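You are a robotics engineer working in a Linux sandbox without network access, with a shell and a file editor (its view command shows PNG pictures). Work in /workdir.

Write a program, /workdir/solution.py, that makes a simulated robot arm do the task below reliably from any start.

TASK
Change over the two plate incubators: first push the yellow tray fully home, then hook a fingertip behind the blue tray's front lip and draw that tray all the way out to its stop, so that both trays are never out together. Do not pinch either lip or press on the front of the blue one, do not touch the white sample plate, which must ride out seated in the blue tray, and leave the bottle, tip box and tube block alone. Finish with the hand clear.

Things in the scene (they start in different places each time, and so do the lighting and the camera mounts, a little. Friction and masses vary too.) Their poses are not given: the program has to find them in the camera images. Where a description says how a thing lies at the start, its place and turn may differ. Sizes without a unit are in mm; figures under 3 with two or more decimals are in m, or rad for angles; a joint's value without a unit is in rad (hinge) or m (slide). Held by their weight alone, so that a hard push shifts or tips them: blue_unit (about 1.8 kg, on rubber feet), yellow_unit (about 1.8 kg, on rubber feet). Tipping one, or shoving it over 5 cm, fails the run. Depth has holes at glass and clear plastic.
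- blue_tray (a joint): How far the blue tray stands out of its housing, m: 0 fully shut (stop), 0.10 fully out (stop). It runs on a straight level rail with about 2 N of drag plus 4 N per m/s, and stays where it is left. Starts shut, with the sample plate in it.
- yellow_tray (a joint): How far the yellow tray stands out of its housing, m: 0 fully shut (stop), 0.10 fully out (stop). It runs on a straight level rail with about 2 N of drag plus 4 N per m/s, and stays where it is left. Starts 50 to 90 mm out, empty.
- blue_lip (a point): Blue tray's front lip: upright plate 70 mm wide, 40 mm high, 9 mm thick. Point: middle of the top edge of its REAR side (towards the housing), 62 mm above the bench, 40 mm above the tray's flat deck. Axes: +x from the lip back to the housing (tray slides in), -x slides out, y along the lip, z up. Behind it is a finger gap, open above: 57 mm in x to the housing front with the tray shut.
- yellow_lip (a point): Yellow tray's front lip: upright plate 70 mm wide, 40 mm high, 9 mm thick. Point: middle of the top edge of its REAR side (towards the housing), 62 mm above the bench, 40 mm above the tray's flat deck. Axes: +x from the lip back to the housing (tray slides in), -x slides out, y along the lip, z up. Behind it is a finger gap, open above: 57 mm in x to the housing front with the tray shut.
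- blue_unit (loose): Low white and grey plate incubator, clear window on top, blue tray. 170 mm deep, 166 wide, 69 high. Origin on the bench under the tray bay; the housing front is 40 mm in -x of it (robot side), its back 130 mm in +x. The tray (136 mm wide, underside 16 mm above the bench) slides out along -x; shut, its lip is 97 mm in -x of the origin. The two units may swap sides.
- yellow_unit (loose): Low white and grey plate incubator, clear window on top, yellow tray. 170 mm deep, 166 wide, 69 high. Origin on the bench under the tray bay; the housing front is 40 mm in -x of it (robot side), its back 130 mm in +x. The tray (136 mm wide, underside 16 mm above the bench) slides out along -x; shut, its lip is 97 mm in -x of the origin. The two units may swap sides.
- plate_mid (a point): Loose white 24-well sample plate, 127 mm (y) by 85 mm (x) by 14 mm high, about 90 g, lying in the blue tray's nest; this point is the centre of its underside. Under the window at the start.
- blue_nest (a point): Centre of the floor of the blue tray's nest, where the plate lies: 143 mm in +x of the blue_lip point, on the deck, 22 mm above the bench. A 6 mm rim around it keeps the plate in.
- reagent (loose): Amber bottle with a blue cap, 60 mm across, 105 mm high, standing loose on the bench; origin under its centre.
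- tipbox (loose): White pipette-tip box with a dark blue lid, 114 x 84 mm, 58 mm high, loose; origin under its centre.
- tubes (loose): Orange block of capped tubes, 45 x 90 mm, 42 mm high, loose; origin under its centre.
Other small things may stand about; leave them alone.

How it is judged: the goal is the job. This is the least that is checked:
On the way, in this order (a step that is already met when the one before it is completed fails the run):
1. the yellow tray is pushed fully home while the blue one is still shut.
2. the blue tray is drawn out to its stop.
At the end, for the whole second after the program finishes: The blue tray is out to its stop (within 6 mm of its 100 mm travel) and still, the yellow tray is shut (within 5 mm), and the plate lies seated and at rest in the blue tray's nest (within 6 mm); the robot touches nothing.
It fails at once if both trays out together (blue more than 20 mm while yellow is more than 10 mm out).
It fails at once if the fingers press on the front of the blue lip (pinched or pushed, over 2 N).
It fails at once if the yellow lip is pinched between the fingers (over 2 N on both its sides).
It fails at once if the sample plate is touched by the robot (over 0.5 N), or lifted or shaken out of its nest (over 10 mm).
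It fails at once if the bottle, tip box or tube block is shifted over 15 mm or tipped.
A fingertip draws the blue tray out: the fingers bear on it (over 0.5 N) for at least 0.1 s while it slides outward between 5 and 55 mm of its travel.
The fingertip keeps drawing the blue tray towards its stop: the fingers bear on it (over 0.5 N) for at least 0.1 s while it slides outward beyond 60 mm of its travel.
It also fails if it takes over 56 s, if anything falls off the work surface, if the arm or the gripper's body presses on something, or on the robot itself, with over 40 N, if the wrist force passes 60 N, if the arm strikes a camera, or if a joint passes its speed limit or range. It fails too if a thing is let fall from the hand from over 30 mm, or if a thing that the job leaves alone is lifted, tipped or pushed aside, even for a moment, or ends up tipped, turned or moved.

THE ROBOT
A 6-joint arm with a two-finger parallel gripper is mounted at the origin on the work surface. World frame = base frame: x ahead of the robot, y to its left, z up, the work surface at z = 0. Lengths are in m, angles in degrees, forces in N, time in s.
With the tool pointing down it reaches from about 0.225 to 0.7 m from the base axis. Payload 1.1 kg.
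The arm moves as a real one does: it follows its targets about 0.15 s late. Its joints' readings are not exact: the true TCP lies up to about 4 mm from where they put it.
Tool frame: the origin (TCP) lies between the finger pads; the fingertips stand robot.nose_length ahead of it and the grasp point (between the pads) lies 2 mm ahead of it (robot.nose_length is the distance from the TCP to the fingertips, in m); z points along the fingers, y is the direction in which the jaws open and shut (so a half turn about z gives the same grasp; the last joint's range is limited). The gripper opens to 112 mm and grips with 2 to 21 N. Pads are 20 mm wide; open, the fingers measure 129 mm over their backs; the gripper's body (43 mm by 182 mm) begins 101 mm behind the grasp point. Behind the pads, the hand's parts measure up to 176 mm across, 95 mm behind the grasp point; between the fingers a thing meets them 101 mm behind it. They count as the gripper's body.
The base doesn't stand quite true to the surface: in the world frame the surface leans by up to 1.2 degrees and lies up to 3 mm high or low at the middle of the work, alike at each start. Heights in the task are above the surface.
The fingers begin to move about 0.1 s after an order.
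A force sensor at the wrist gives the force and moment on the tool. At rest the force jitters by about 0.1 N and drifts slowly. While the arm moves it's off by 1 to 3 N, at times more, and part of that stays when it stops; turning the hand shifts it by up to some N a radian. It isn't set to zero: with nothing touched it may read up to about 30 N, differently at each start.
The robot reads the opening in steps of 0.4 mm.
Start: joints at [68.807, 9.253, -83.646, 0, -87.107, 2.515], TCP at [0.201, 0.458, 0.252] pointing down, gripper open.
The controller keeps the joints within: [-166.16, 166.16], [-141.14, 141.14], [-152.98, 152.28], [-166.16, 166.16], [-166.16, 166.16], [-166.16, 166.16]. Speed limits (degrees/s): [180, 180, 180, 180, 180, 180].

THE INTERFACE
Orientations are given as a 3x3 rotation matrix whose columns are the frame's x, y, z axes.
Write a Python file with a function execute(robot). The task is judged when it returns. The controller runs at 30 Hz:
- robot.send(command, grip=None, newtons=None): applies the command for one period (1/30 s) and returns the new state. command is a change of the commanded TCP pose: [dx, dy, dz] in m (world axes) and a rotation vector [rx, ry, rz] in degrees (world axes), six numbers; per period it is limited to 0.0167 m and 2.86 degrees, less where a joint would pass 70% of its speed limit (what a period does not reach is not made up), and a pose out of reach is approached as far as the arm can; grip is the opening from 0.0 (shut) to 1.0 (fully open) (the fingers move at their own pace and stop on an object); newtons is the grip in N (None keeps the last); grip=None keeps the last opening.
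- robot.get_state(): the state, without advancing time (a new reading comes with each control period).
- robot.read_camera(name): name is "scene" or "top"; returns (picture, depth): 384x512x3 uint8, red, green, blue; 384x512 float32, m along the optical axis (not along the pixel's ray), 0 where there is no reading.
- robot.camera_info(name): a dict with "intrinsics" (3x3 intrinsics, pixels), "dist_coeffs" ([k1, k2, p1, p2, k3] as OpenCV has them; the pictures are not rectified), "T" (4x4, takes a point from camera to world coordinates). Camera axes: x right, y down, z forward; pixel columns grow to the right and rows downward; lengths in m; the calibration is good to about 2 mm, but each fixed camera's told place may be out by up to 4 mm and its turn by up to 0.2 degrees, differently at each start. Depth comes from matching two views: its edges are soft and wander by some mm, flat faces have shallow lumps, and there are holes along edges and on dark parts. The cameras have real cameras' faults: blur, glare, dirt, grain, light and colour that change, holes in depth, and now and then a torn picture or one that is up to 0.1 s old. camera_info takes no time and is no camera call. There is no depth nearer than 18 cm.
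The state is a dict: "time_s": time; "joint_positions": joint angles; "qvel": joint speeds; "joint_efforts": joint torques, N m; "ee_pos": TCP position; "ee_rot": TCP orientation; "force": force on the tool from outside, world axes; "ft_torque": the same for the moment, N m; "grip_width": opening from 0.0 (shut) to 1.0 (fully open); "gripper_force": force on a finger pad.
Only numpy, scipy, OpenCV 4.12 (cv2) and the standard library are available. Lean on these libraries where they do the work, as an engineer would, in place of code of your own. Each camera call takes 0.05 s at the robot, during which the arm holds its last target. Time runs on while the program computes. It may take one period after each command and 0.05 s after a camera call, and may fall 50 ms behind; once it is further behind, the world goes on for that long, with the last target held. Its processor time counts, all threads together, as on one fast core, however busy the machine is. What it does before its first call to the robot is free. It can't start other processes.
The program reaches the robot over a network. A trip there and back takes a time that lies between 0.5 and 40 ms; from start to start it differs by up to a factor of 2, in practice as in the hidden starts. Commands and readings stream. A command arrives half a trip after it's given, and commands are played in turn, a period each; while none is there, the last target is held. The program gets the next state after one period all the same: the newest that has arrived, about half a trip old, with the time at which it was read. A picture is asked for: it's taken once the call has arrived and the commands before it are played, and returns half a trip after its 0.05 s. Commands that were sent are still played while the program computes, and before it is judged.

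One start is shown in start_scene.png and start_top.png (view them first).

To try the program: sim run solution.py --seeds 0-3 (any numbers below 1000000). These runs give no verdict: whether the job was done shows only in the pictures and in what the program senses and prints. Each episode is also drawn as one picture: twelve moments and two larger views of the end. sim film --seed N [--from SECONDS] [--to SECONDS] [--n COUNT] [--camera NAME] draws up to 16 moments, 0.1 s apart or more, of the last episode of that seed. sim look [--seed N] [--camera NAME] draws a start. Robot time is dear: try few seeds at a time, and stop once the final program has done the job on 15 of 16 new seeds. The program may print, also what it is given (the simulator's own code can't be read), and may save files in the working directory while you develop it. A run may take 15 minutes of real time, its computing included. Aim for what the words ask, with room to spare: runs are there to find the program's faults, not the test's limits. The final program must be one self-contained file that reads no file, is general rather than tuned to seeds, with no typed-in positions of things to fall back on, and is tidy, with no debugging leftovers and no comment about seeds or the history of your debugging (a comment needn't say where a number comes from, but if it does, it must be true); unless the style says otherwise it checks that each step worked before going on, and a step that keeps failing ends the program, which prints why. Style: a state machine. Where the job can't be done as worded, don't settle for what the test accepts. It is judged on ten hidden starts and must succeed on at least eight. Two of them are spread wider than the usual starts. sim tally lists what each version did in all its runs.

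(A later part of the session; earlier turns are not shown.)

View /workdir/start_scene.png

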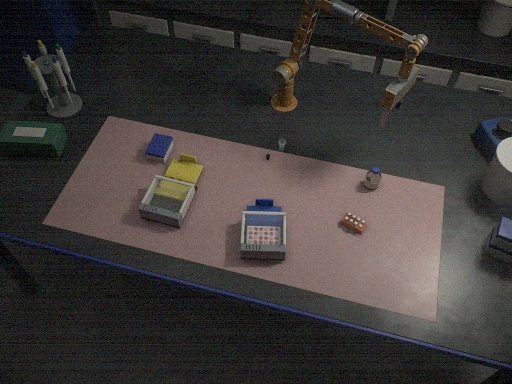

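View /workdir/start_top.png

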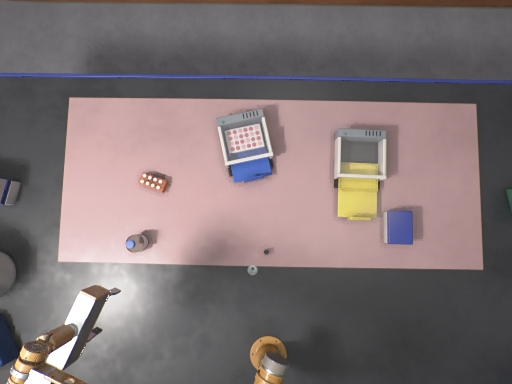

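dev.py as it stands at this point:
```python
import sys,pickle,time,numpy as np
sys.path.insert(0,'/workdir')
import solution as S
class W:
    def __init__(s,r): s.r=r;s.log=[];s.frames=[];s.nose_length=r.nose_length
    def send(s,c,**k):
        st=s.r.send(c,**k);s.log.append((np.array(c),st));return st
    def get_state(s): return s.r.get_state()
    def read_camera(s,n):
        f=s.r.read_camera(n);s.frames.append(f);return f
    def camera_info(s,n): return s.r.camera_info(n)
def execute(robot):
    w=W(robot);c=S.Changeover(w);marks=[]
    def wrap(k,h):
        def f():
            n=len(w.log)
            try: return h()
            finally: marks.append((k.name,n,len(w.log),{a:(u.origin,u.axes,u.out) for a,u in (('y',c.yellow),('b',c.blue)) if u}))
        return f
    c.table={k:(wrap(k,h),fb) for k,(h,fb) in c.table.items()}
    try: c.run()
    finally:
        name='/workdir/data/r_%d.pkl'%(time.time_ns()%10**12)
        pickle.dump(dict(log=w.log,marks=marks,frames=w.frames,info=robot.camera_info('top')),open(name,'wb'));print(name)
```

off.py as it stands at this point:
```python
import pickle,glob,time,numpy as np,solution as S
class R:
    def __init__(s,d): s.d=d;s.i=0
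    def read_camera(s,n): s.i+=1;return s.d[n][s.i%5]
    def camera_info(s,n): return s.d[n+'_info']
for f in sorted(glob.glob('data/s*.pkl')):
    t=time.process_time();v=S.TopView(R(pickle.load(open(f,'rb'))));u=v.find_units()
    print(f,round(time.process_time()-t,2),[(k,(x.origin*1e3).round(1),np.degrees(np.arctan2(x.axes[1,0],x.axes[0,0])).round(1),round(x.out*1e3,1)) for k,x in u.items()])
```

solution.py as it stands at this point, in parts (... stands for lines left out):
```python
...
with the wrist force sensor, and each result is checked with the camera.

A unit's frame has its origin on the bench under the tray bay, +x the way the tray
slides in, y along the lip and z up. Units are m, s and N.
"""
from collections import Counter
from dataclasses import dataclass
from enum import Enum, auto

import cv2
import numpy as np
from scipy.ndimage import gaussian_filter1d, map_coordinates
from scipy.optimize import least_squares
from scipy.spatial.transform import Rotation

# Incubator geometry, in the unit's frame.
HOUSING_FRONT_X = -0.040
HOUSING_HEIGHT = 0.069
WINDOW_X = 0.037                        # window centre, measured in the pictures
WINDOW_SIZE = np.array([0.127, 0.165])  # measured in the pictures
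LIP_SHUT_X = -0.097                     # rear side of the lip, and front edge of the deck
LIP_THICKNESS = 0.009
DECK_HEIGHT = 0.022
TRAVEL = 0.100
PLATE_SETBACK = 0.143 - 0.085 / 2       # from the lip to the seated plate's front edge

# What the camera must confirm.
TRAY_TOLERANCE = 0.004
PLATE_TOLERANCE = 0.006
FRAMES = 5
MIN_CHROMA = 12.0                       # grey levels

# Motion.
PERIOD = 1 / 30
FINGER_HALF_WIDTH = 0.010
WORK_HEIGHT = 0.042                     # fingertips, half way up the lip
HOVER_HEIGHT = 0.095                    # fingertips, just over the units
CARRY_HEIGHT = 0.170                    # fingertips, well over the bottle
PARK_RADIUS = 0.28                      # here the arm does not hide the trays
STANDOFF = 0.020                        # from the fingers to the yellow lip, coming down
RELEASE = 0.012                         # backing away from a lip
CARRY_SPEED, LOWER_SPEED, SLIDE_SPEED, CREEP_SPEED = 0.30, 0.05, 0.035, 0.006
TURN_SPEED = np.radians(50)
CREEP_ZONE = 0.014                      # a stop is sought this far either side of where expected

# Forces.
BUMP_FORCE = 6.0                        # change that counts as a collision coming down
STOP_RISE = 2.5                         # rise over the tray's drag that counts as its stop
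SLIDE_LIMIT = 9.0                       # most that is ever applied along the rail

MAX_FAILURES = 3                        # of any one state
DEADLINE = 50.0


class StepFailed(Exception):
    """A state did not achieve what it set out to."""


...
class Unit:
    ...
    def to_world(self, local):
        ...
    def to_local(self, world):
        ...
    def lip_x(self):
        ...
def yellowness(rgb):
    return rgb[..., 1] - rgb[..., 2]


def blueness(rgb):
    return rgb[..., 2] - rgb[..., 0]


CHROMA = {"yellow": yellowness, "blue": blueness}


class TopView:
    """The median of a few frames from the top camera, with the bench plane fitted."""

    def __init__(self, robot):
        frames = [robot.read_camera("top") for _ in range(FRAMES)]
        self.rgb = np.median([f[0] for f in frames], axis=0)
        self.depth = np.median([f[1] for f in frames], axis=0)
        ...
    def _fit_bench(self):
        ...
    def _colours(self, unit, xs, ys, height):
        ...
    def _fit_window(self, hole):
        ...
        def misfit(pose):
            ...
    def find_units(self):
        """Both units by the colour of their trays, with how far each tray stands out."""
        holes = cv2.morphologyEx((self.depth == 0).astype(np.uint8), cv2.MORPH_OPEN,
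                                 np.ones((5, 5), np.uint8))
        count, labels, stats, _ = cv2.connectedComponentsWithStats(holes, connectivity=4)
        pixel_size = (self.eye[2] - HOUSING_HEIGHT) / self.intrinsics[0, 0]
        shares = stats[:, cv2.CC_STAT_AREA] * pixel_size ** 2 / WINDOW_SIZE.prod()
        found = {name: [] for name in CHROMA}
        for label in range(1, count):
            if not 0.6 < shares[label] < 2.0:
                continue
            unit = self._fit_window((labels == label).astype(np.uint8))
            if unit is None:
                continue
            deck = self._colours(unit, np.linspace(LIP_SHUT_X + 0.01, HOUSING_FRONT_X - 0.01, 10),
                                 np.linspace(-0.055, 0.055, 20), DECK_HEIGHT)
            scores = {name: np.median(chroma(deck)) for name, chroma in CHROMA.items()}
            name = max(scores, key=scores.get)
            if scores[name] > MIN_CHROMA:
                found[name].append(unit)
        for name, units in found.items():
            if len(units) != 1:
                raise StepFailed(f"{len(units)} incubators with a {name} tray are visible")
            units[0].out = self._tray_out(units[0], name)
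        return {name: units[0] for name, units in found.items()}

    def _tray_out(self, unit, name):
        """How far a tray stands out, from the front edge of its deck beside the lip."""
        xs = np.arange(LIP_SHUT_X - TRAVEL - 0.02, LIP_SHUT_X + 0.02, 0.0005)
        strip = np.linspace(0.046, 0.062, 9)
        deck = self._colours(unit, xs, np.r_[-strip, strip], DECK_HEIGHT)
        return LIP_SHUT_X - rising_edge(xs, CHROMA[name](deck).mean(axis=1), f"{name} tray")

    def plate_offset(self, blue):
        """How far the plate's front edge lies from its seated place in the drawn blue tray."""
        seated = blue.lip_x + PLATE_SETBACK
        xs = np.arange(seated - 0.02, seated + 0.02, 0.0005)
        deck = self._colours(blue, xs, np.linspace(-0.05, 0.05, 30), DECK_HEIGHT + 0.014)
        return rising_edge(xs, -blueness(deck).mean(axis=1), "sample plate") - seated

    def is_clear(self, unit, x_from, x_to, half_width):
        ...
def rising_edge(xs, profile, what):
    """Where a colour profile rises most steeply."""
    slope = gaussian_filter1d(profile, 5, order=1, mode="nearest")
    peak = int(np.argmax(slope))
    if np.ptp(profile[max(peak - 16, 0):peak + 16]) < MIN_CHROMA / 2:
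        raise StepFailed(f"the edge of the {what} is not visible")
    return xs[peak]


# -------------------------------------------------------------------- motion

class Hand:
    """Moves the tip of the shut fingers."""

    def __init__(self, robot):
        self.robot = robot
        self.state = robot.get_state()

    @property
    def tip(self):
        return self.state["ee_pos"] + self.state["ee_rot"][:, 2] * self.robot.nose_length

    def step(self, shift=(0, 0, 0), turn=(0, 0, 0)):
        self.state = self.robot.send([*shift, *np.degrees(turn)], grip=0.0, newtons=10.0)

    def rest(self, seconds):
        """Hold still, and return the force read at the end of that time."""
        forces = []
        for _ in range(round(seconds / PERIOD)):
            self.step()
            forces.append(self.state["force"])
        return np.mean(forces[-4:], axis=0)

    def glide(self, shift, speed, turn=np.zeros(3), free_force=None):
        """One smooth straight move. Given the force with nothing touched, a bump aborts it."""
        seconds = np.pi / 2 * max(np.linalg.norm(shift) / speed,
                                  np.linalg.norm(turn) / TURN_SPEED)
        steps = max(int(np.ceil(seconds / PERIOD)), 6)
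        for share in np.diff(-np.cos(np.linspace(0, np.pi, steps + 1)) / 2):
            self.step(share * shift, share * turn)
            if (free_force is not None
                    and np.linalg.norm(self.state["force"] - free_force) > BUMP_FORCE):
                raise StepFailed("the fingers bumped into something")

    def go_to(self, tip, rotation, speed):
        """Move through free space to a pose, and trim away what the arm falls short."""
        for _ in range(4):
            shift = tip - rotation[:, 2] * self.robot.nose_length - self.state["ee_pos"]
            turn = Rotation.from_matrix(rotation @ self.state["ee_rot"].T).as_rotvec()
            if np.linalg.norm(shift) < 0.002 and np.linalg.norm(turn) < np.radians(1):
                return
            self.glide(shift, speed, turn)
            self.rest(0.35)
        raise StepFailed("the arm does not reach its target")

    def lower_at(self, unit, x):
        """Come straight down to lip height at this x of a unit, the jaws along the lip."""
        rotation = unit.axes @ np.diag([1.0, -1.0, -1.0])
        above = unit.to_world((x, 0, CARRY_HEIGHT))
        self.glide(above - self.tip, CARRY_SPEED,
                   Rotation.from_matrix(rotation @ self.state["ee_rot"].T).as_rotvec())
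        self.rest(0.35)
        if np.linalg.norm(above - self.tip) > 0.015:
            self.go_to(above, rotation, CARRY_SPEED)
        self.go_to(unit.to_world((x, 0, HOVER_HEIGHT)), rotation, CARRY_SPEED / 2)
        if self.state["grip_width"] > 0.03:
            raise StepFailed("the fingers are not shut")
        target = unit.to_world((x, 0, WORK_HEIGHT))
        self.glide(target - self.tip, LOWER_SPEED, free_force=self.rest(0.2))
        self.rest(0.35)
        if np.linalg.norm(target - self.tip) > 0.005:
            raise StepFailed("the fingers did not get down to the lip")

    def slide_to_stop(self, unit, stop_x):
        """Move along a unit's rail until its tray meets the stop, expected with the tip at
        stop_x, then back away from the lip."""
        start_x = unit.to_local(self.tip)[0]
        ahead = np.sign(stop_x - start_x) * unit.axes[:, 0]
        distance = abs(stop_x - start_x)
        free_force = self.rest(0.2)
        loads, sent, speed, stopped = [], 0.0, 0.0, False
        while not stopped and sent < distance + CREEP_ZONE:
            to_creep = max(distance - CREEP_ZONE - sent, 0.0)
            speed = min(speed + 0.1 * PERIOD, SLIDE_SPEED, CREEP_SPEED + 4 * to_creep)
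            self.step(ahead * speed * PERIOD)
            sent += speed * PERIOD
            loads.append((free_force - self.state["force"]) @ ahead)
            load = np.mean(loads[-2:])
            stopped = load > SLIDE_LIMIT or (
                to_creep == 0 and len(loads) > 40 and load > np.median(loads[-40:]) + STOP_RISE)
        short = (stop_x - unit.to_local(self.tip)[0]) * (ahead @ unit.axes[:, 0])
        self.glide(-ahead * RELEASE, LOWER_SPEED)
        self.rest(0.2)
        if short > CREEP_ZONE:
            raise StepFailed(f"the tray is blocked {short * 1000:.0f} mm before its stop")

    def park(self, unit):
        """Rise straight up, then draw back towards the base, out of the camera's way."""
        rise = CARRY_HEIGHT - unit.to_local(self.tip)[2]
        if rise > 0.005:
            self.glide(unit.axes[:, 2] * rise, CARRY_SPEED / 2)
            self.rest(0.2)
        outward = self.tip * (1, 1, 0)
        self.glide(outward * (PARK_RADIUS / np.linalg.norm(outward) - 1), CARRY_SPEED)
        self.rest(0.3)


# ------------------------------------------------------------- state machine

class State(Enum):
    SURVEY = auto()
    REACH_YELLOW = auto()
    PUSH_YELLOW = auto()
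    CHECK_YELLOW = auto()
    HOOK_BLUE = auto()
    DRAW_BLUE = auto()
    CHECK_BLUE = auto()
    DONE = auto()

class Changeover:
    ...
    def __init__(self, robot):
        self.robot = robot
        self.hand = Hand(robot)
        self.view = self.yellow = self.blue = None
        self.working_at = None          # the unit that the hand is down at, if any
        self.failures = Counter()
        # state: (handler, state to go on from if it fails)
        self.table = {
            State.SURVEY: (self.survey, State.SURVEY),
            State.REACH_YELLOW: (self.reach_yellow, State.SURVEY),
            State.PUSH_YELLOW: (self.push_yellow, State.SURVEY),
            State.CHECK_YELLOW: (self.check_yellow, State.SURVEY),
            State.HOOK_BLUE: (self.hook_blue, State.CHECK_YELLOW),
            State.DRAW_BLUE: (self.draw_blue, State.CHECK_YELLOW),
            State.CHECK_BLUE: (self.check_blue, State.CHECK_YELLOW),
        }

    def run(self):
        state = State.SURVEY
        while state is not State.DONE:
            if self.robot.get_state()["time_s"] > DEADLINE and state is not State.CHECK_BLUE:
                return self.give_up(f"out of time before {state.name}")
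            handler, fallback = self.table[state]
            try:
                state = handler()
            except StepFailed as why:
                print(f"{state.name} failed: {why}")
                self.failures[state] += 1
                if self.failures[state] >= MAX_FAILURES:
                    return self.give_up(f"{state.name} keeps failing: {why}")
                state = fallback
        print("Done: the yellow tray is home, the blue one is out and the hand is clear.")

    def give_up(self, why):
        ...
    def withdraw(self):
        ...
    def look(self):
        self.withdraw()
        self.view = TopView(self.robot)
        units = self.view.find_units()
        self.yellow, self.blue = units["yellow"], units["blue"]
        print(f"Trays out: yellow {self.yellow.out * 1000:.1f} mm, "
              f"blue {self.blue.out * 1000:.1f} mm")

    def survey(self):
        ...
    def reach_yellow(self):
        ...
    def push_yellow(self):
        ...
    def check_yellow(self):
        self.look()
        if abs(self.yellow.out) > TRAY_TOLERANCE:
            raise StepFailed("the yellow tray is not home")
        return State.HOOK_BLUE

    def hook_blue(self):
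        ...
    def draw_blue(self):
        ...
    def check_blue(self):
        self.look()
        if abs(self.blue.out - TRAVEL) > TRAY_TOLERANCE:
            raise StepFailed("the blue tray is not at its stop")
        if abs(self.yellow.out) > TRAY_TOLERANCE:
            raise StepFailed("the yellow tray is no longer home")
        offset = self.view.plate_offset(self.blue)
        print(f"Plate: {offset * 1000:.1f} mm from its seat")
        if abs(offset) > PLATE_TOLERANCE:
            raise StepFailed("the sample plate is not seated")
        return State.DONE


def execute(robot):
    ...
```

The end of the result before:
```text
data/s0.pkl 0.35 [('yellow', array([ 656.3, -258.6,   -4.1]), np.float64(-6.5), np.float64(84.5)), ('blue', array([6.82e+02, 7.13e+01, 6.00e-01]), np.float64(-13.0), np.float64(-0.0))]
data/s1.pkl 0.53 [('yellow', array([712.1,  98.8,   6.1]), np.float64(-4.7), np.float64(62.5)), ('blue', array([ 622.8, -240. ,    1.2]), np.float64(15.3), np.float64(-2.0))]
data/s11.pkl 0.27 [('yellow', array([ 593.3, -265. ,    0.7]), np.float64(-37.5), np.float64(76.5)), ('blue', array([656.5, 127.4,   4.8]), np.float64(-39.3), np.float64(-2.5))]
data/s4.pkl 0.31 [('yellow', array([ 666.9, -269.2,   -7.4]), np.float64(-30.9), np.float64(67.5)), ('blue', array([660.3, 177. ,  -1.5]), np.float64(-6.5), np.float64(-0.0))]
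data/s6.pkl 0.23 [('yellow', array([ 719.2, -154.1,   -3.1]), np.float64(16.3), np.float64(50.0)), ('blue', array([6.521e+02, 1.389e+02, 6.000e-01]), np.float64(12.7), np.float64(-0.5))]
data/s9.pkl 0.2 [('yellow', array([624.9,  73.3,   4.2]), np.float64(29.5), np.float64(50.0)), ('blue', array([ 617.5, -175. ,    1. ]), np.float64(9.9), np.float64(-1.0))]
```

```bash
cd /workdir; cat > pl.py <<'E'
import pickle,sys,numpy as np,cv2
def plot(series,W=620,H=260,lo=-4,hi=14,title=''):
    im=np.full((H,W,3),255,np.uint8)
    for v in range(lo,hi+1,2):
        y=int(H-(v-lo)/(hi-lo)*H);cv2.line(im,(0,y),(W,y),(120,120,120) if v==0 else (220,220,220));cv2.putText(im,str(v),(0,y),0,.35,(0,0,0))
    for s,c in zip(series,[(0,0,255),(0,160,0),(255,0,0),(0,0,0)]):
        cv2.polylines(im,[np.c_[np.linspace(15,W-1,len(s)),H-(s-lo)/(hi-lo)*H].astype(np.int32)],False,c)
    cv2.putText(im,title,(30,14),0,.45,(0,0,0));return im
T=[]
for f in sys.argv[1:]:
    d=pickle.load(open(f,'rb'));L=d['log']
    print(f,[(m[0],round(L[m[2]-1][1]['time_s'],1)) for m in d['marks'] if m[2]])
    for n,a,b,U in d['marks']:
        if n in('PUSH_YELLOW','DRAW_BLUE'):
            o,A,out=U['y' if n[0]=='P' else 'b'];sg=1 if n[0]=='P' else -1
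            F=np.array([s['force'] for c,s in L[a:b]])@A;F=-(F-F[2:6].mean(0))*[sg,1,1]
            P=(np.array([s['ee_pos']+s['ee_rot'][:,2]*.014 for c,s in L[a:b]])-o)@A*1e3
            C=np.cumsum([c[:3] for c,s in L[a:b]],0)@A*1e3+P[0]
            e=-116 if sg>0 else -187;i=np.argmax(P[:,0]*sg)
            print('  ',n,'start',P[0].round(1),'end',P[i].round(1),'past expected %.1f'%((P[i,0]-e)*sg),'cmd past %.1f'%((C[:,0]*sg).max()-e*sg),'peak',F[:,0].max().round(1),'n',b-a, 'grip',L[a][1]['grip_width'])
            T.append(plot([F[:,0],F[:,1],F[:,2],(P[:,0]-e)*sg/10+8],title=f[-10:]+n))
while len(T)%2:T.append(T[0]*0)
cv2.imwrite('p.png',np.vstack([np.hstack(T[i:i+2]) for i in range(0,len(T),2)]))
E
sim run dev.py --seeds 0 | tee o.txt; python3 pl.py $(grep -o '/workdir/data/r_.*pkl' o.txt); ls pics
```

```text
seed 0: ran (37.77 s, 0.95 s of it while the program computed)
  peaks (forces smoothed over 0.04 s; joint_speed as a share of its limit): {'wrist_N': 6.47, 'joint_speed': 0.28}
  printed:
    Trays out: yellow 84.5 mm, blue -0.0 mm
    Trays out: yellow -0.0 mm, blue -0.0 mm
    CHECK_BLUE failed: 0 incubators with a blue tray are visible
    CHECK_YELLOW failed: 0 incubators with a blue tray are visible
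    SURVEY failed: 0 incubators with a blue tray are visible
    SURVEY failed: 0 incubators with a blue tray are visible
    SURVEY failed: 0 incubators with a blue tray are visible
    Giving up: SURVEY keeps failing: 0 incubators with a blue tray are visible
    /workdir/data/r_142490058801.pkl
seed 0 drawn, picture: /workdir/pics/film_7_0.png
1 run
/workdir/data/r_142490058801.pkl [('REACH_YELLOW', 8.1), ('PUSH_YELLOW', 13.6), ('CHECK_YELLOW', 17.1), ('HOOK_BLUE', 23.5), ('DRAW_BLUE', 31.1), ('CHECK_BLUE', 34.2), ('CHECK_YELLOW', 34.2), ('SURVEY', 34.2), ('SURVEY', 34.2), ('SURVEY', 34.2)]
   PUSH_YELLOW start [-2.206e+02  1.000e-01  4.170e+01] end [-1.215e+02 -1.000e-01  4.170e+01] past expected -5.5 cmd past -3.1 peak 6.1 n 167 grip 0.003172043010752688
   DRAW_BLUE start [-68.5  -0.   41.7] end [-1.913e+02 -1.000e-01  4.150e+01] past expected 4.3 cmd past 6.5 peak 6.0 n 227 grip 0.003172043010752688
film_7_0.png
look_1.png
look_10.png
look_11.png
look_12.png
look_13.png
look_14.png
look_15.png
look_16.png
look_2.png
look_3.png
look_4.png
look_5.png
look_6.png
look_7.png
look_8.png
look_9.png
```

View /workdir/pics/film_7_0.png

View /workdir/p.png

```bash
cd /workdir; cat > fr.py <<'E'
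import pickle,sys,numpy as np,cv2
rows=[]
for f in sys.argv[1:]:
    d=pickle.load(open(f,'rb'));r=[]
    for k in (5,10):
        im=np.median([x[0] for x in d['frames'][k:k+5]],0).astype(np.uint8)[...,::-1];dp=np.median([x[1] for x in d['frames'][k:k+5]],0)
        z=cv2.applyColorMap(np.clip((1.26-dp)/.16*255,0,255).astype(np.uint8),cv2.COLORMAP_TURBO);z[dp==0]=0
        r.append(np.hstack([cv2.resize(x[80:300,130:420],None,fx=3,fy=3,interpolation=cv2.INTER_NEAREST) for x in (im,z)]))
    rows+=r
cv2.imwrite('f.png',np.vstack(rows))
E
python3 fr.py data/r_142490058801.pkl
```

View /workdir/f.png

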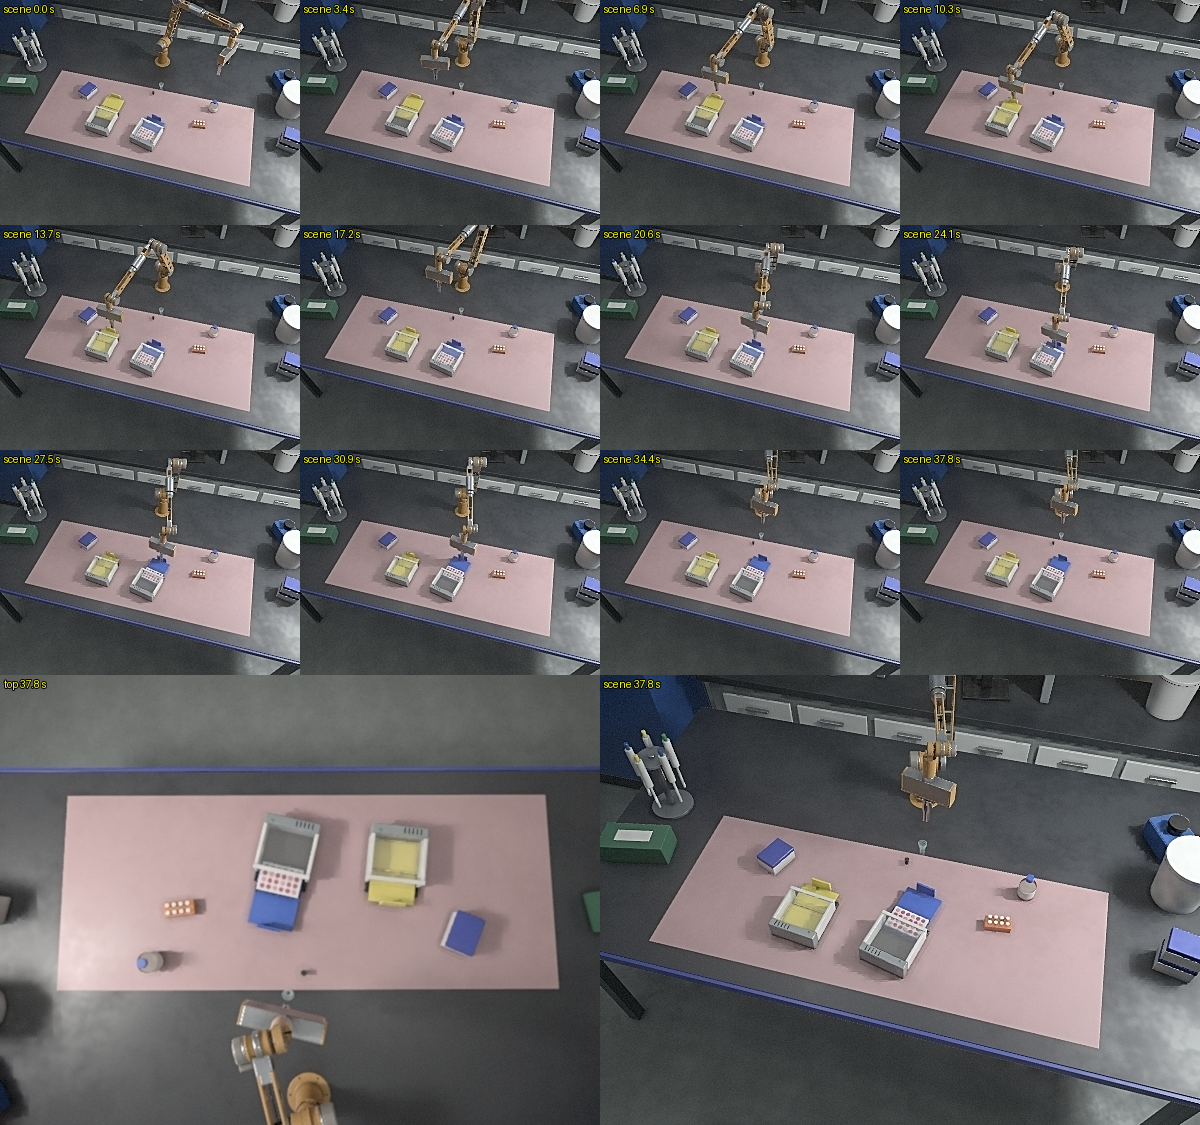

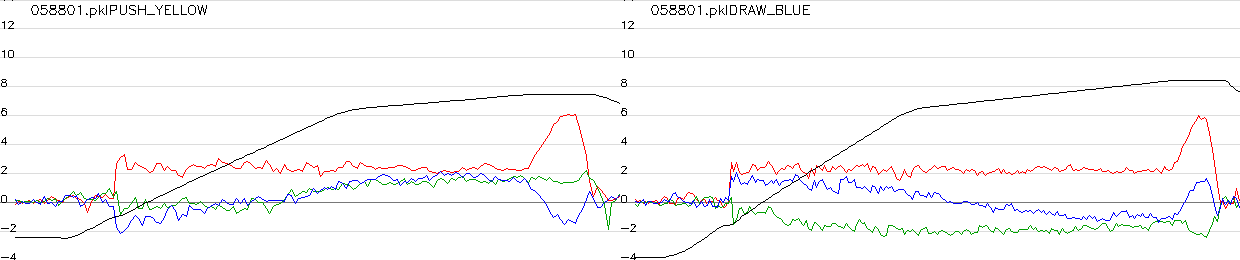

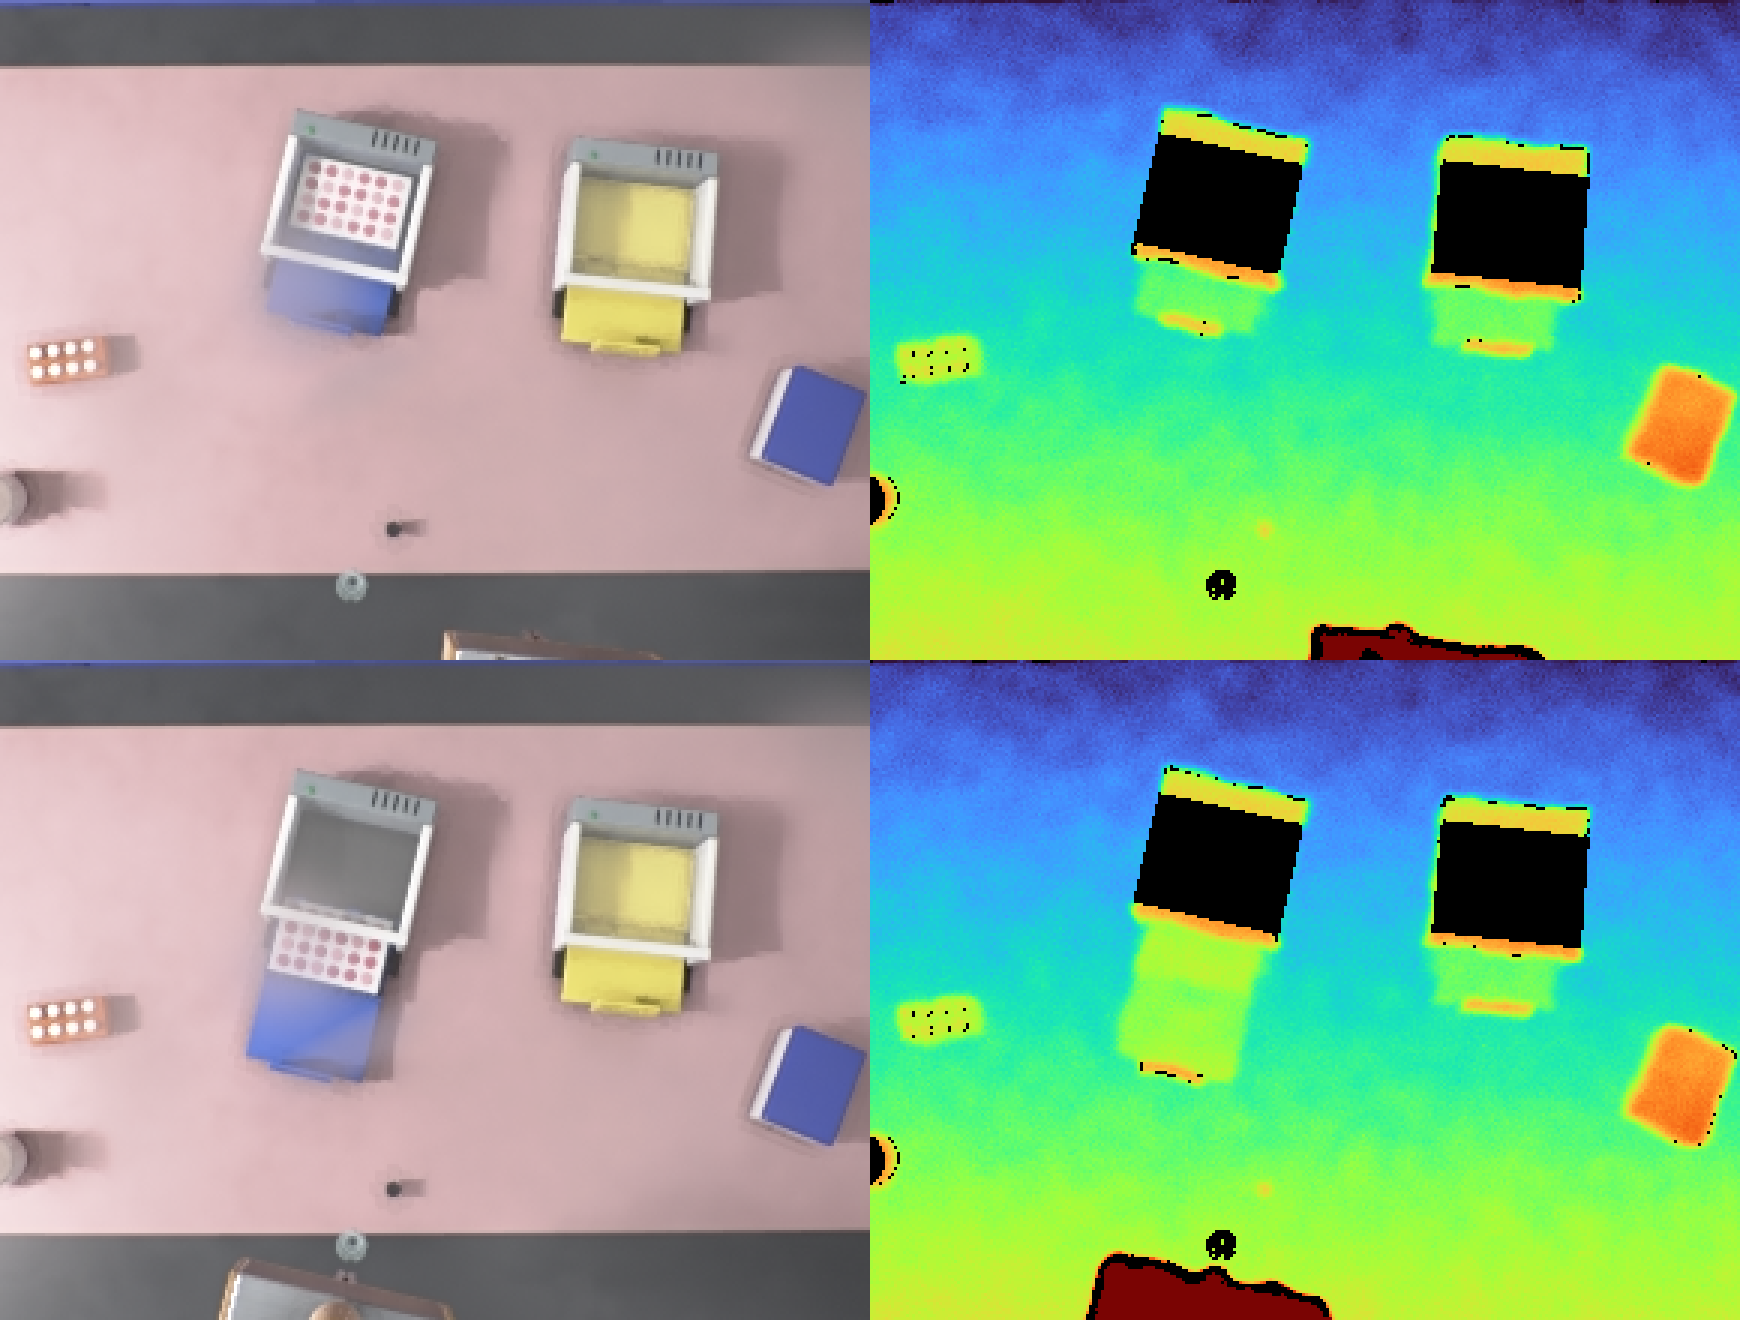

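```bash
cd /workdir; cat > ed.py <<'E'
s=open('solution.py').read()
def rep(a,b):
    global s
    assert s.count(a)==1,a
    s=s.replace(a,b)
def between(a,b,new):
    global s
    i=s.index(a);j=s.index(b,i);s=s[:i]+new+s[j:]
between('        found = {name: [] for name in CHROMA}','    def plate_offset','''        fits = [self._fit_window((labels == label).astype(np.uint8))
                for label in range(1, count) if 0.6 < shares[label] < 2.0]
        units = [unit for unit in fits if unit is not None]
        if len(units) < 2:
            raise StepFailed(f"only {len(units)} incubator windows are visible")
        yellow, blue = max(permutations(units, 2), key=lambda pair: (
            self._tray_chroma(pair[0], yellowness) + self._tray_chroma(pair[1], blueness)))
        yellow.out = self._tray_out(yellow, yellowness, "yellow tray")
        blue.out = self._tray_out(blue, blueness, "blue tray")
        return yellow, blue

    def _tray_chroma(self, unit, chroma):
        """How strongly a unit's tray has a colour, wherever it stands on its rail."""
        xs = np.arange(LIP_SHUT_X - TRAVEL, HOUSING_FRONT_X, 0.004)
        deck = self._colours(unit, xs, np.linspace(-0.055, 0.055, 20), DECK_HEIGHT)
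        return np.percentile(np.median(chroma(deck), axis=1), 80)

    def _tray_out(self, unit, chroma, what):
        """How far a tray stands out: roughly from its lip in the depth picture, then finely
        from the colour edge of its deck on either side of the lip."""
        near, far = LIP_SHUT_X + 0.02, LIP_SHUT_X - TRAVEL - 0.02
        x, y, z = unit.to_local(self.cloud).T
        lip = x[(x > far) & (x < near) & (np.abs(y) < 0.03) & (z > 0.042) & (z < 0.075)]
        if len(lip) >= 8:
            rough = np.median(lip) + LIP_THICKNESS / 2
            near, far = rough + 0.016, rough - 0.016
        xs = np.arange(far, near, EDGE_STEP)
        strip = np.linspace(0.046, 0.062, 9)
        deck = self._colours(unit, xs, np.r_[-strip, strip], DECK_HEIGHT)
        return LIP_SHUT_X - rising_edge(xs, chroma(deck).mean(axis=1), what)

''')
rep('"""Both units by the colour of their trays, with how far each tray stands out."""','"""The yellow and the blue unit, with how far each tray stands out."""')
rep('''CHROMA = {"yellow": yellowness, "blue": blueness}


''','')
rep('from enum import Enum, auto\n','from enum import Enum, auto\nfrom itertools import permutations\n')
rep('MIN_CHROMA = 12.0                       # grey levels\n','EDGE_STEP = 0.0005                      # spacing of a colour profile\nMIN_EDGE_CONTRAST = 6.0                 # grey levels\n')
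rep('MIN_CHROMA / 2','MIN_EDGE_CONTRAST')
rep('seated + 0.02, 0.0005)','seated + 0.02, EDGE_STEP)')
rep('DECK_HEIGHT + 0.014)','DECK_HEIGHT + PLATE_HEIGHT)')
rep('TRAVEL = 0.100\n','TRAVEL = 0.100\nPLATE_HEIGHT = 0.014\n')
rep('''        units = self.view.find_units()
        self.yellow, self.blue = units["yellow"], units["blue"]
''','''        self.yellow, self.blue = self.view.find_units()
''')
rep('CREEP_ZONE = 0.014                      # a stop is sought this far either side of where expected\n','CREEP_ZONE = 0.014                      # creeping starts this far before the expected stop\nSTOP_RANGE = 0.020                      # a stop is accepted this far from where expected\n')
rep('STOP_RISE = 2.5 ','RAIL_DRAG = 2.0\nSTOP_RISE = 2.5 ')
rep('# most that is ever applied along the rail','# ends a slide wherever it is met')
rep('sent < distance + CREEP_ZONE','sent < distance + STOP_RANGE')
rep('''            load = np.mean(loads[-2:])
            stopped = load > SLIDE_LIMIT or (
                to_creep == 0 and len(loads) > 40 and load > np.median(loads[-40:]) + STOP_RISE)
''','''            load, drag = np.mean(loads[-2:]), max(np.median(loads[-40:]), RAIL_DRAG)
            stopped = load > SLIDE_LIMIT or (to_creep == 0 and load > drag + STOP_RISE)
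''')
rep('''        if short > CREEP_ZONE:
''','''        if not stopped:
            raise StepFailed("no stop was felt")
        if short > STOP_RANGE:
''')
rep('''speed):
        """Move through free''','''speed, tolerance):
        """Move through free''')
rep('np.linalg.norm(shift) < 0.002 and','np.linalg.norm(shift) < tolerance and')
between('        above = unit.to_world((x, 0, CARRY','        if self.state["grip_width"]','''        self.go_to(unit.to_world((x, 0, CARRY_HEIGHT)), rotation, CARRY_SPEED, 0.010)
        self.go_to(unit.to_world((x, 0, HOVER_HEIGHT)), rotation, CARRY_SPEED / 2, 0.002)
''')
rep('(self.push_yellow, State.SURVEY)','(self.push_yellow, State.CHECK_YELLOW)')
rep('(self.draw_blue, State.CHECK_YELLOW)','(self.draw_blue, State.CHECK_BLUE)')
rep('DEADLINE = 50.0','DEADLINE = 44.0                         # no new move is begun after this')
s=s.replace('abs(self.yellow.out) > TRAY_TOLERANCE','self.yellow.out > TRAY_TOLERANCE')
rep('abs(self.blue.out - TRAVEL) > TRAY_TOLERANCE','self.blue.out < TRAVEL - TRAY_TOLERANCE')
rep('''        if self.yellow.out > TRAY_TOLERANCE:
            raise StepFailed("the yellow tray is no longer home")
''','''        if self.yellow.out > TRAY_TOLERANCE:
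            raise StepFailed("the yellow tray is no longer home")
        return State.CHECK_PLATE

    def check_plate(self):
        self.look()
''')
rep('    CHECK_BLUE = auto()\n','    CHECK_BLUE = auto()\n    CHECK_PLATE = auto()\n')
rep('''(self.check_blue, State.CHECK_YELLOW),
''','''(self.check_blue, State.CHECK_YELLOW),
            State.CHECK_PLATE: (self.check_plate, State.CHECK_PLATE),
''')
rep('''            if self.robot.get_state()["time_s"] > DEADLINE and state is not State.CHECK_BLUE:
''','''            late = self.robot.get_state()["time_s"] > DEADLINE
            if late and state not in (State.CHECK_BLUE, State.CHECK_PLATE):
''')
open('solution.py','w').write(s)
E
python3 ed.py
cat > off.py <<'E'
import pickle,glob,time,numpy as np,solution as S,sys
np.set_printoptions(suppress=True)
class R:
    def __init__(s,f,i): s.f=list(f);s.i=i
    def read_camera(s,n): return s.f.pop(0)
    def camera_info(s,n): return s.i
def go(f,fr,i):
    v=S.TopView(R(fr,i));u=v.find_units();o=[]
    for U in u:
        x,y,z=U.to_local(v.cloud).T;l=x[(x>-.217)&(x<-.077)&(abs(y)<.03)&(z>.042)&(z<.075)]
        o.append('%s %.1f out %.1f depth %.1f n%d Y%.0f B%.0f'%((U.origin*1e3).round(1),np.degrees(np.arctan2(U.axes[1,0],U.axes[0,0])),U.out*1e3,(-.1015-np.median(l))*1e3,len(l),v._tray_chroma(U,S.yellowness),v._tray_chroma(U,S.blueness)))
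    print(f[-10:],' | '.join(o),'plate %.1f'%(v.plate_offset(u[1])*1e3) if u[1].out>.09 else '')
for f in sys.argv[1:]:
    d=pickle.load(open(f,'rb'))
    if 'top' in d: go(f,d['top'],d['top_info'])
    else:
        for k in (0,5,10): go(f,d['frames'][k:k+5],d['info'])
E
python3 off.py data/s*.pkl data/r_*.pkl
```

```text
ata/s0.pkl [ 656.3 -258.6   -4.1] -6.5 out 84.6 depth 81.1 n37 Y106 B-113 | [682.   71.3   0.6] -13.0 out -0.2 depth -1.7 n49 Y-5 B47 
ata/s1.pkl [712.1  98.8   6.1] -4.7 out 62.5 depth 60.0 n40 Y90 B-43 | [ 622.8 -240.     1.2] 15.3 out -2.0 depth -3.0 n17 Y-9 B133 
ta/s11.pkl [ 593.3 -265.     0.7] -37.5 out 76.7 depth 72.7 n42 Y56 B-42 | [656.5 127.4   4.8] -39.3 out -2.4 depth -5.4 n24 Y0 B68 
ata/s4.pkl [ 666.9 -269.2   -7.4] -30.9 out 67.6 depth 61.1 n52 Y94 B-98 | [660.3 177.   -1.5] -6.5 out 0.0 depth -3.0 n44 Y1 B95 
ata/s6.pkl [ 719.2 -154.1   -3.1] 16.3 out 50.0 depth 46.0 n39 Y98 B-32 | [652.1 138.9   0.6] 12.7 out -0.7 depth -2.2 n50 Y-4 B95 
ata/s9.pkl [624.9  73.3   4.2] 29.5 out 50.4 depth 46.9 n27 Y97 B-35 | [ 617.5 -175.     1. ] 9.9 out -1.0 depth -3.0 n34 Y-1 B109 
058801.pkl [ 656.3 -258.6   -4.1] -6.5 out 84.6 depth 81.1 n37 Y106 B-113 | [682.   71.3   0.6] -13.0 out -0.2 depth -1.7 n49 Y-5 B47 
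058801.pkl [ 656.3 -258.6   -4.1] -6.5 out -0.0 depth -1.5 n56 Y101 B-29 | [682.   71.3   0.5] -13.0 out 0.1 depth -2.4 n50 Y-5 B46 
058801.pkl [ 656.3 -258.7   -4.1] -6.5 out 0.0 depth -2.0 n52 Y102 B-30 | [681.9  71.2   0.5] -13.0 out 100.0 depth 97.0 n40 Y-10 B81 plate -1.5
```

```bash
cd /workdir; (sim run dev.py --seeds 9; sim run dev.py --seeds 11; sim run dev.py --seeds 6) | tee o.txt; F=$(grep -o '/workdir/data/r_.*pkl' o.txt); python3 pl.py $F; python3 off.py $F
```

View /workdir/p.png

```text
seed 9: ran (34.11 s, 0.53 s of it while the program computed)
  peaks (forces smoothed over 0.04 s; joint_speed as a share of its limit): {'wrist_N': 6.23, 'joint_speed': 0.25}
  printed:
    Trays out: yellow 50.4 mm, blue -1.0 mm
    Trays out: yellow -0.2 mm, blue -0.9 mm
    Trays out: yellow -0.1 mm, blue 98.5 mm
    Trays out: yellow -0.0 mm, blue 98.9 mm
    Plate: -3.5 mm from its seat
    Done: the yellow tray is home, the blue one is out and the hand is clear.
    /workdir/data/r_268905040189.pkl
seed 9 drawn, picture: /workdir/pics/film_8_9.png
1 run
seed 11: ran (35.68 s, 0.65 s of it while the program computed)
  peaks (forces smoothed over 0.04 s; joint_speed as a share of its limit): {'wrist_N': 7.49, 'joint_speed': 0.27}
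  printed:
    Trays out: yellow 76.7 mm, blue -2.4 mm
    Trays out: yellow 0.7 mm, blue -2.3 mm
    Trays out: yellow 0.3 mm, blue 97.4 mm
    Trays out: yellow 0.6 mm, blue 97.4 mm
    Plate: -3.5 mm from its seat
    Done: the yellow tray is home, the blue one is out and the hand is clear.
    /workdir/data/r_326194419622.pkl
seed 11 drawn, picture: /workdir/pics/film_9_11.png
1 run
seed 6: ran (35.99 s, 0.59 s of it while the program computed)
  peaks (forces smoothed over 0.04 s; joint_speed as a share of its limit): {'wrist_N': 7.16, 'joint_speed': 0.27}
  printed:
    Trays out: yellow 50.0 mm, blue -0.7 mm
    Trays out: yellow -0.0 mm, blue -0.4 mm
    Trays out: yellow -0.3 mm, blue 99.7 mm
    Trays out: yellow 0.0 mm, blue 99.5 mm
    Plate: -3.5 mm from its seat
    Done: the yellow tray is home, the blue one is out and the hand is clear.
    /workdir/data/r_381008065937.pkl
seed 6 drawn, picture: /workdir/pics/film_10_6.png
1 run
/workdir/data/r_268905040189.pkl [('REACH_YELLOW', 7.6), ('PUSH_YELLOW', 11.9), ('CHECK_YELLOW', 15.0), ('HOOK_BLUE', 20.9), ('DRAW_BLUE', 29.0), ('CHECK_BLUE', 31.9), ('CHECK_PLATE', 31.9)]
   PUSH_YELLOW start [-186.2    0.4   42.1] end [-123.2    0.3   42.1] past expected -7.2 cmd past -4.8 peak 6.2 n 129 grip 0.003172043010752688
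   DRAW_BLUE start [-67.6   0.1  41.7] end [-194.3    0.4   41.7] past expected 7.3 cmd past 9.6 peak 5.5 n 243 grip 0.003172043010752688
/workdir/data/r_326194419622.pkl [('REACH_YELLOW', 7.6), ('PUSH_YELLOW', 14.3), ('CHECK_YELLOW', 17.5), ('HOOK_BLUE', 23.9), ('DRAW_BLUE', 30.1), ('CHECK_BLUE', 33.5), ('CHECK_PLATE', 33.5)]
   PUSH_YELLOW start [-2.127e+02  1.000e-01  4.170e+01] end [-113.4   -0.3   41.7] past expected 2.6 cmd past 4.8 peak 6.0 n 200 grip 0.003172043010752688
   DRAW_BLUE start [-66.3  -0.1  41.7] end [-181.8    0.7   41.7] past expected -5.2 cmd past -2.7 peak 5.6 n 183 grip 0.003172043010752688
/workdir/data/r_381008065937.pkl [('REACH_YELLOW', 8.7), ('PUSH_YELLOW', 13.9), ('CHECK_YELLOW', 17.6), ('HOOK_BLUE', 23.8), ('DRAW_BLUE', 30.7), ('CHECK_BLUE', 33.7), ('CHECK_PLATE', 33.7)]
   PUSH_YELLOW start [-185.7    0.5   42.1] end [-117.6    0.8   42.2] past expected -1.6 cmd past 0.7 peak 5.9 n 156 grip 0.003172043010752688
   DRAW_BLUE start [-68.1  -0.   41.7] end [-187.8   -0.3   41.7] past expected 0.8 cmd past 2.6 peak 5.6 n 208 grip 0.003172043010752688
040189.pkl [624.9  73.3   4.2] 29.5 out 50.4 depth 46.9 n27 Y97 B-35 | [ 617.5 -175.     1. ] 9.9 out -1.0 depth -3.0 n34 Y-1 B109 
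040189.pkl [624.9  73.3   4.3] 29.5 out -0.2 depth -1.2 n39 Y96 B-19 | [ 617.5 -175.     1. ] 9.9 out -0.9 depth -4.4 n36 Y-1 B108 
040189.pkl [624.8  73.3   4.3] 29.5 out -0.1 depth -1.6 n33 Y93 B-19 | [ 617.4 -174.9    1.1] 9.8 out 98.5 depth 95.5 n32 Y-5 B115 plate -4.5
419622.pkl [ 593.3 -265.     0.7] -37.5 out 76.7 depth 72.7 n42 Y56 B-42 | [656.5 127.4   4.8] -39.3 out -2.4 depth -5.4 n24 Y0 B68 
419622.pkl [ 593.3 -264.9    0.7] -37.4 out 0.7 depth -1.8 n56 Y50 B-13 | [656.5 127.4   4.8] -39.3 out -2.3 depth -4.3 n24 Y0 B68 
419622.pkl [ 593.3 -265.     0.7] -37.5 out 0.3 depth -3.2 n56 Y77 B-8 | [656.1 127.8   4.8] -39.5 out 97.4 depth 98.9 n44 Y-2 B79 plate -3.0
065937.pkl [ 719.2 -154.1   -3.1] 16.3 out 50.0 depth 46.0 n39 Y98 B-32 | [652.1 138.9   0.6] 12.7 out -0.7 depth -2.2 n50 Y-4 B95 
065937.pkl [ 719.2 -154.1   -3.3] 16.3 out -0.0 depth -2.0 n44 Y96 B-34 | [652.1 138.9   0.5] 12.7 out -0.4 depth -1.9 n53 Y-5 B99 
065937.pkl [ 719.2 -154.1   -3.2] 16.3 out -0.3 depth -1.3 n41 Y96 B-34 | [651.7 138.8   0.5] 12.8 out 99.7 depth 99.2 n34 Y-9 B115 plate -3.0
```

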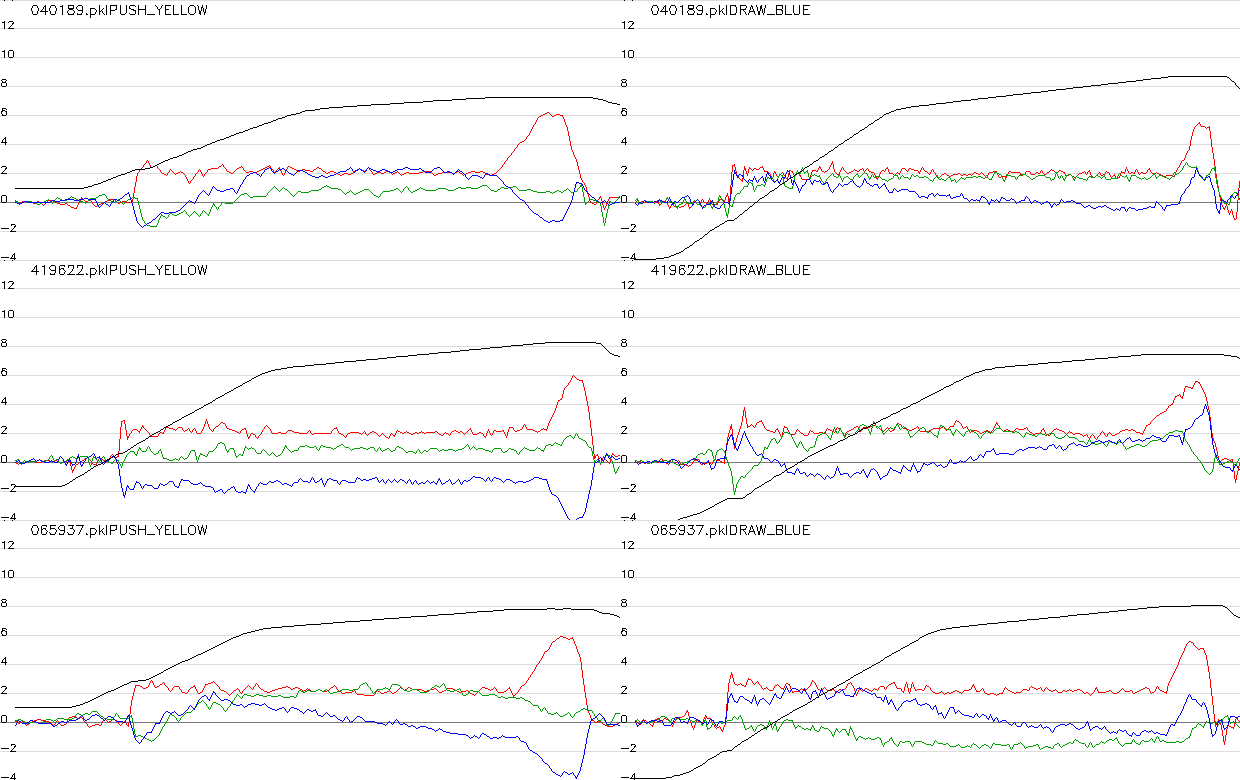

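```bash
cd /workdir; cat > pp.py <<'E'
import pickle,sys,numpy as np,solution as S
class R:
    def __init__(s,f,i): s.f=list(f);s.i=i
    def read_camera(s,n): return s.f.pop(0)
    def camera_info(s,n): return s.i
for f in sys.argv[1:]:
    d=pickle.load(open(f,'rb'));o=[]
    for k,out in((0,0),(10,.1)):
        v=S.TopView(R(d['frames'][k:k+5],d['info']));b=v.find_units()[1]
        seated=S.LIP_SHUT_X-out+S.PLATE_SETBACK;xs=np.arange(seated-.015,seated+.02,.0005)
        c=v._colours(b,xs,np.linspace(-.05,.05,30),.036)
        o+=[round((S.rising_edge(xs,p,'')-seated)*1e3,1) for p in(-S.blueness(c).mean(1),c.mean((1,2)))]
    print(f,'start(chroma,luma) end(chroma,luma)',*o)
E
python3 pp.py data/r_*.pkl; sim film --seed 11 --from 22.5 --to 32 --n 6
```

```text
data/r_142490058801.pkl start(chroma,luma) end(chroma,luma) 3.0 0.0 -2.0 0.5
data/r_268905040189.pkl start(chroma,luma) end(chroma,luma) -2.5 -1.0 -3.0 -0.5
data/r_326194419622.pkl start(chroma,luma) end(chroma,luma) -1.5 -1.5 -0.5 0.0
data/r_381008065937.pkl start(chroma,luma) end(chroma,luma) 0.5 -2.0 -3.0 -1.5
picture: /workdir/pics/part_0_11.png
```

View /workdir/pics/part_0_11.png

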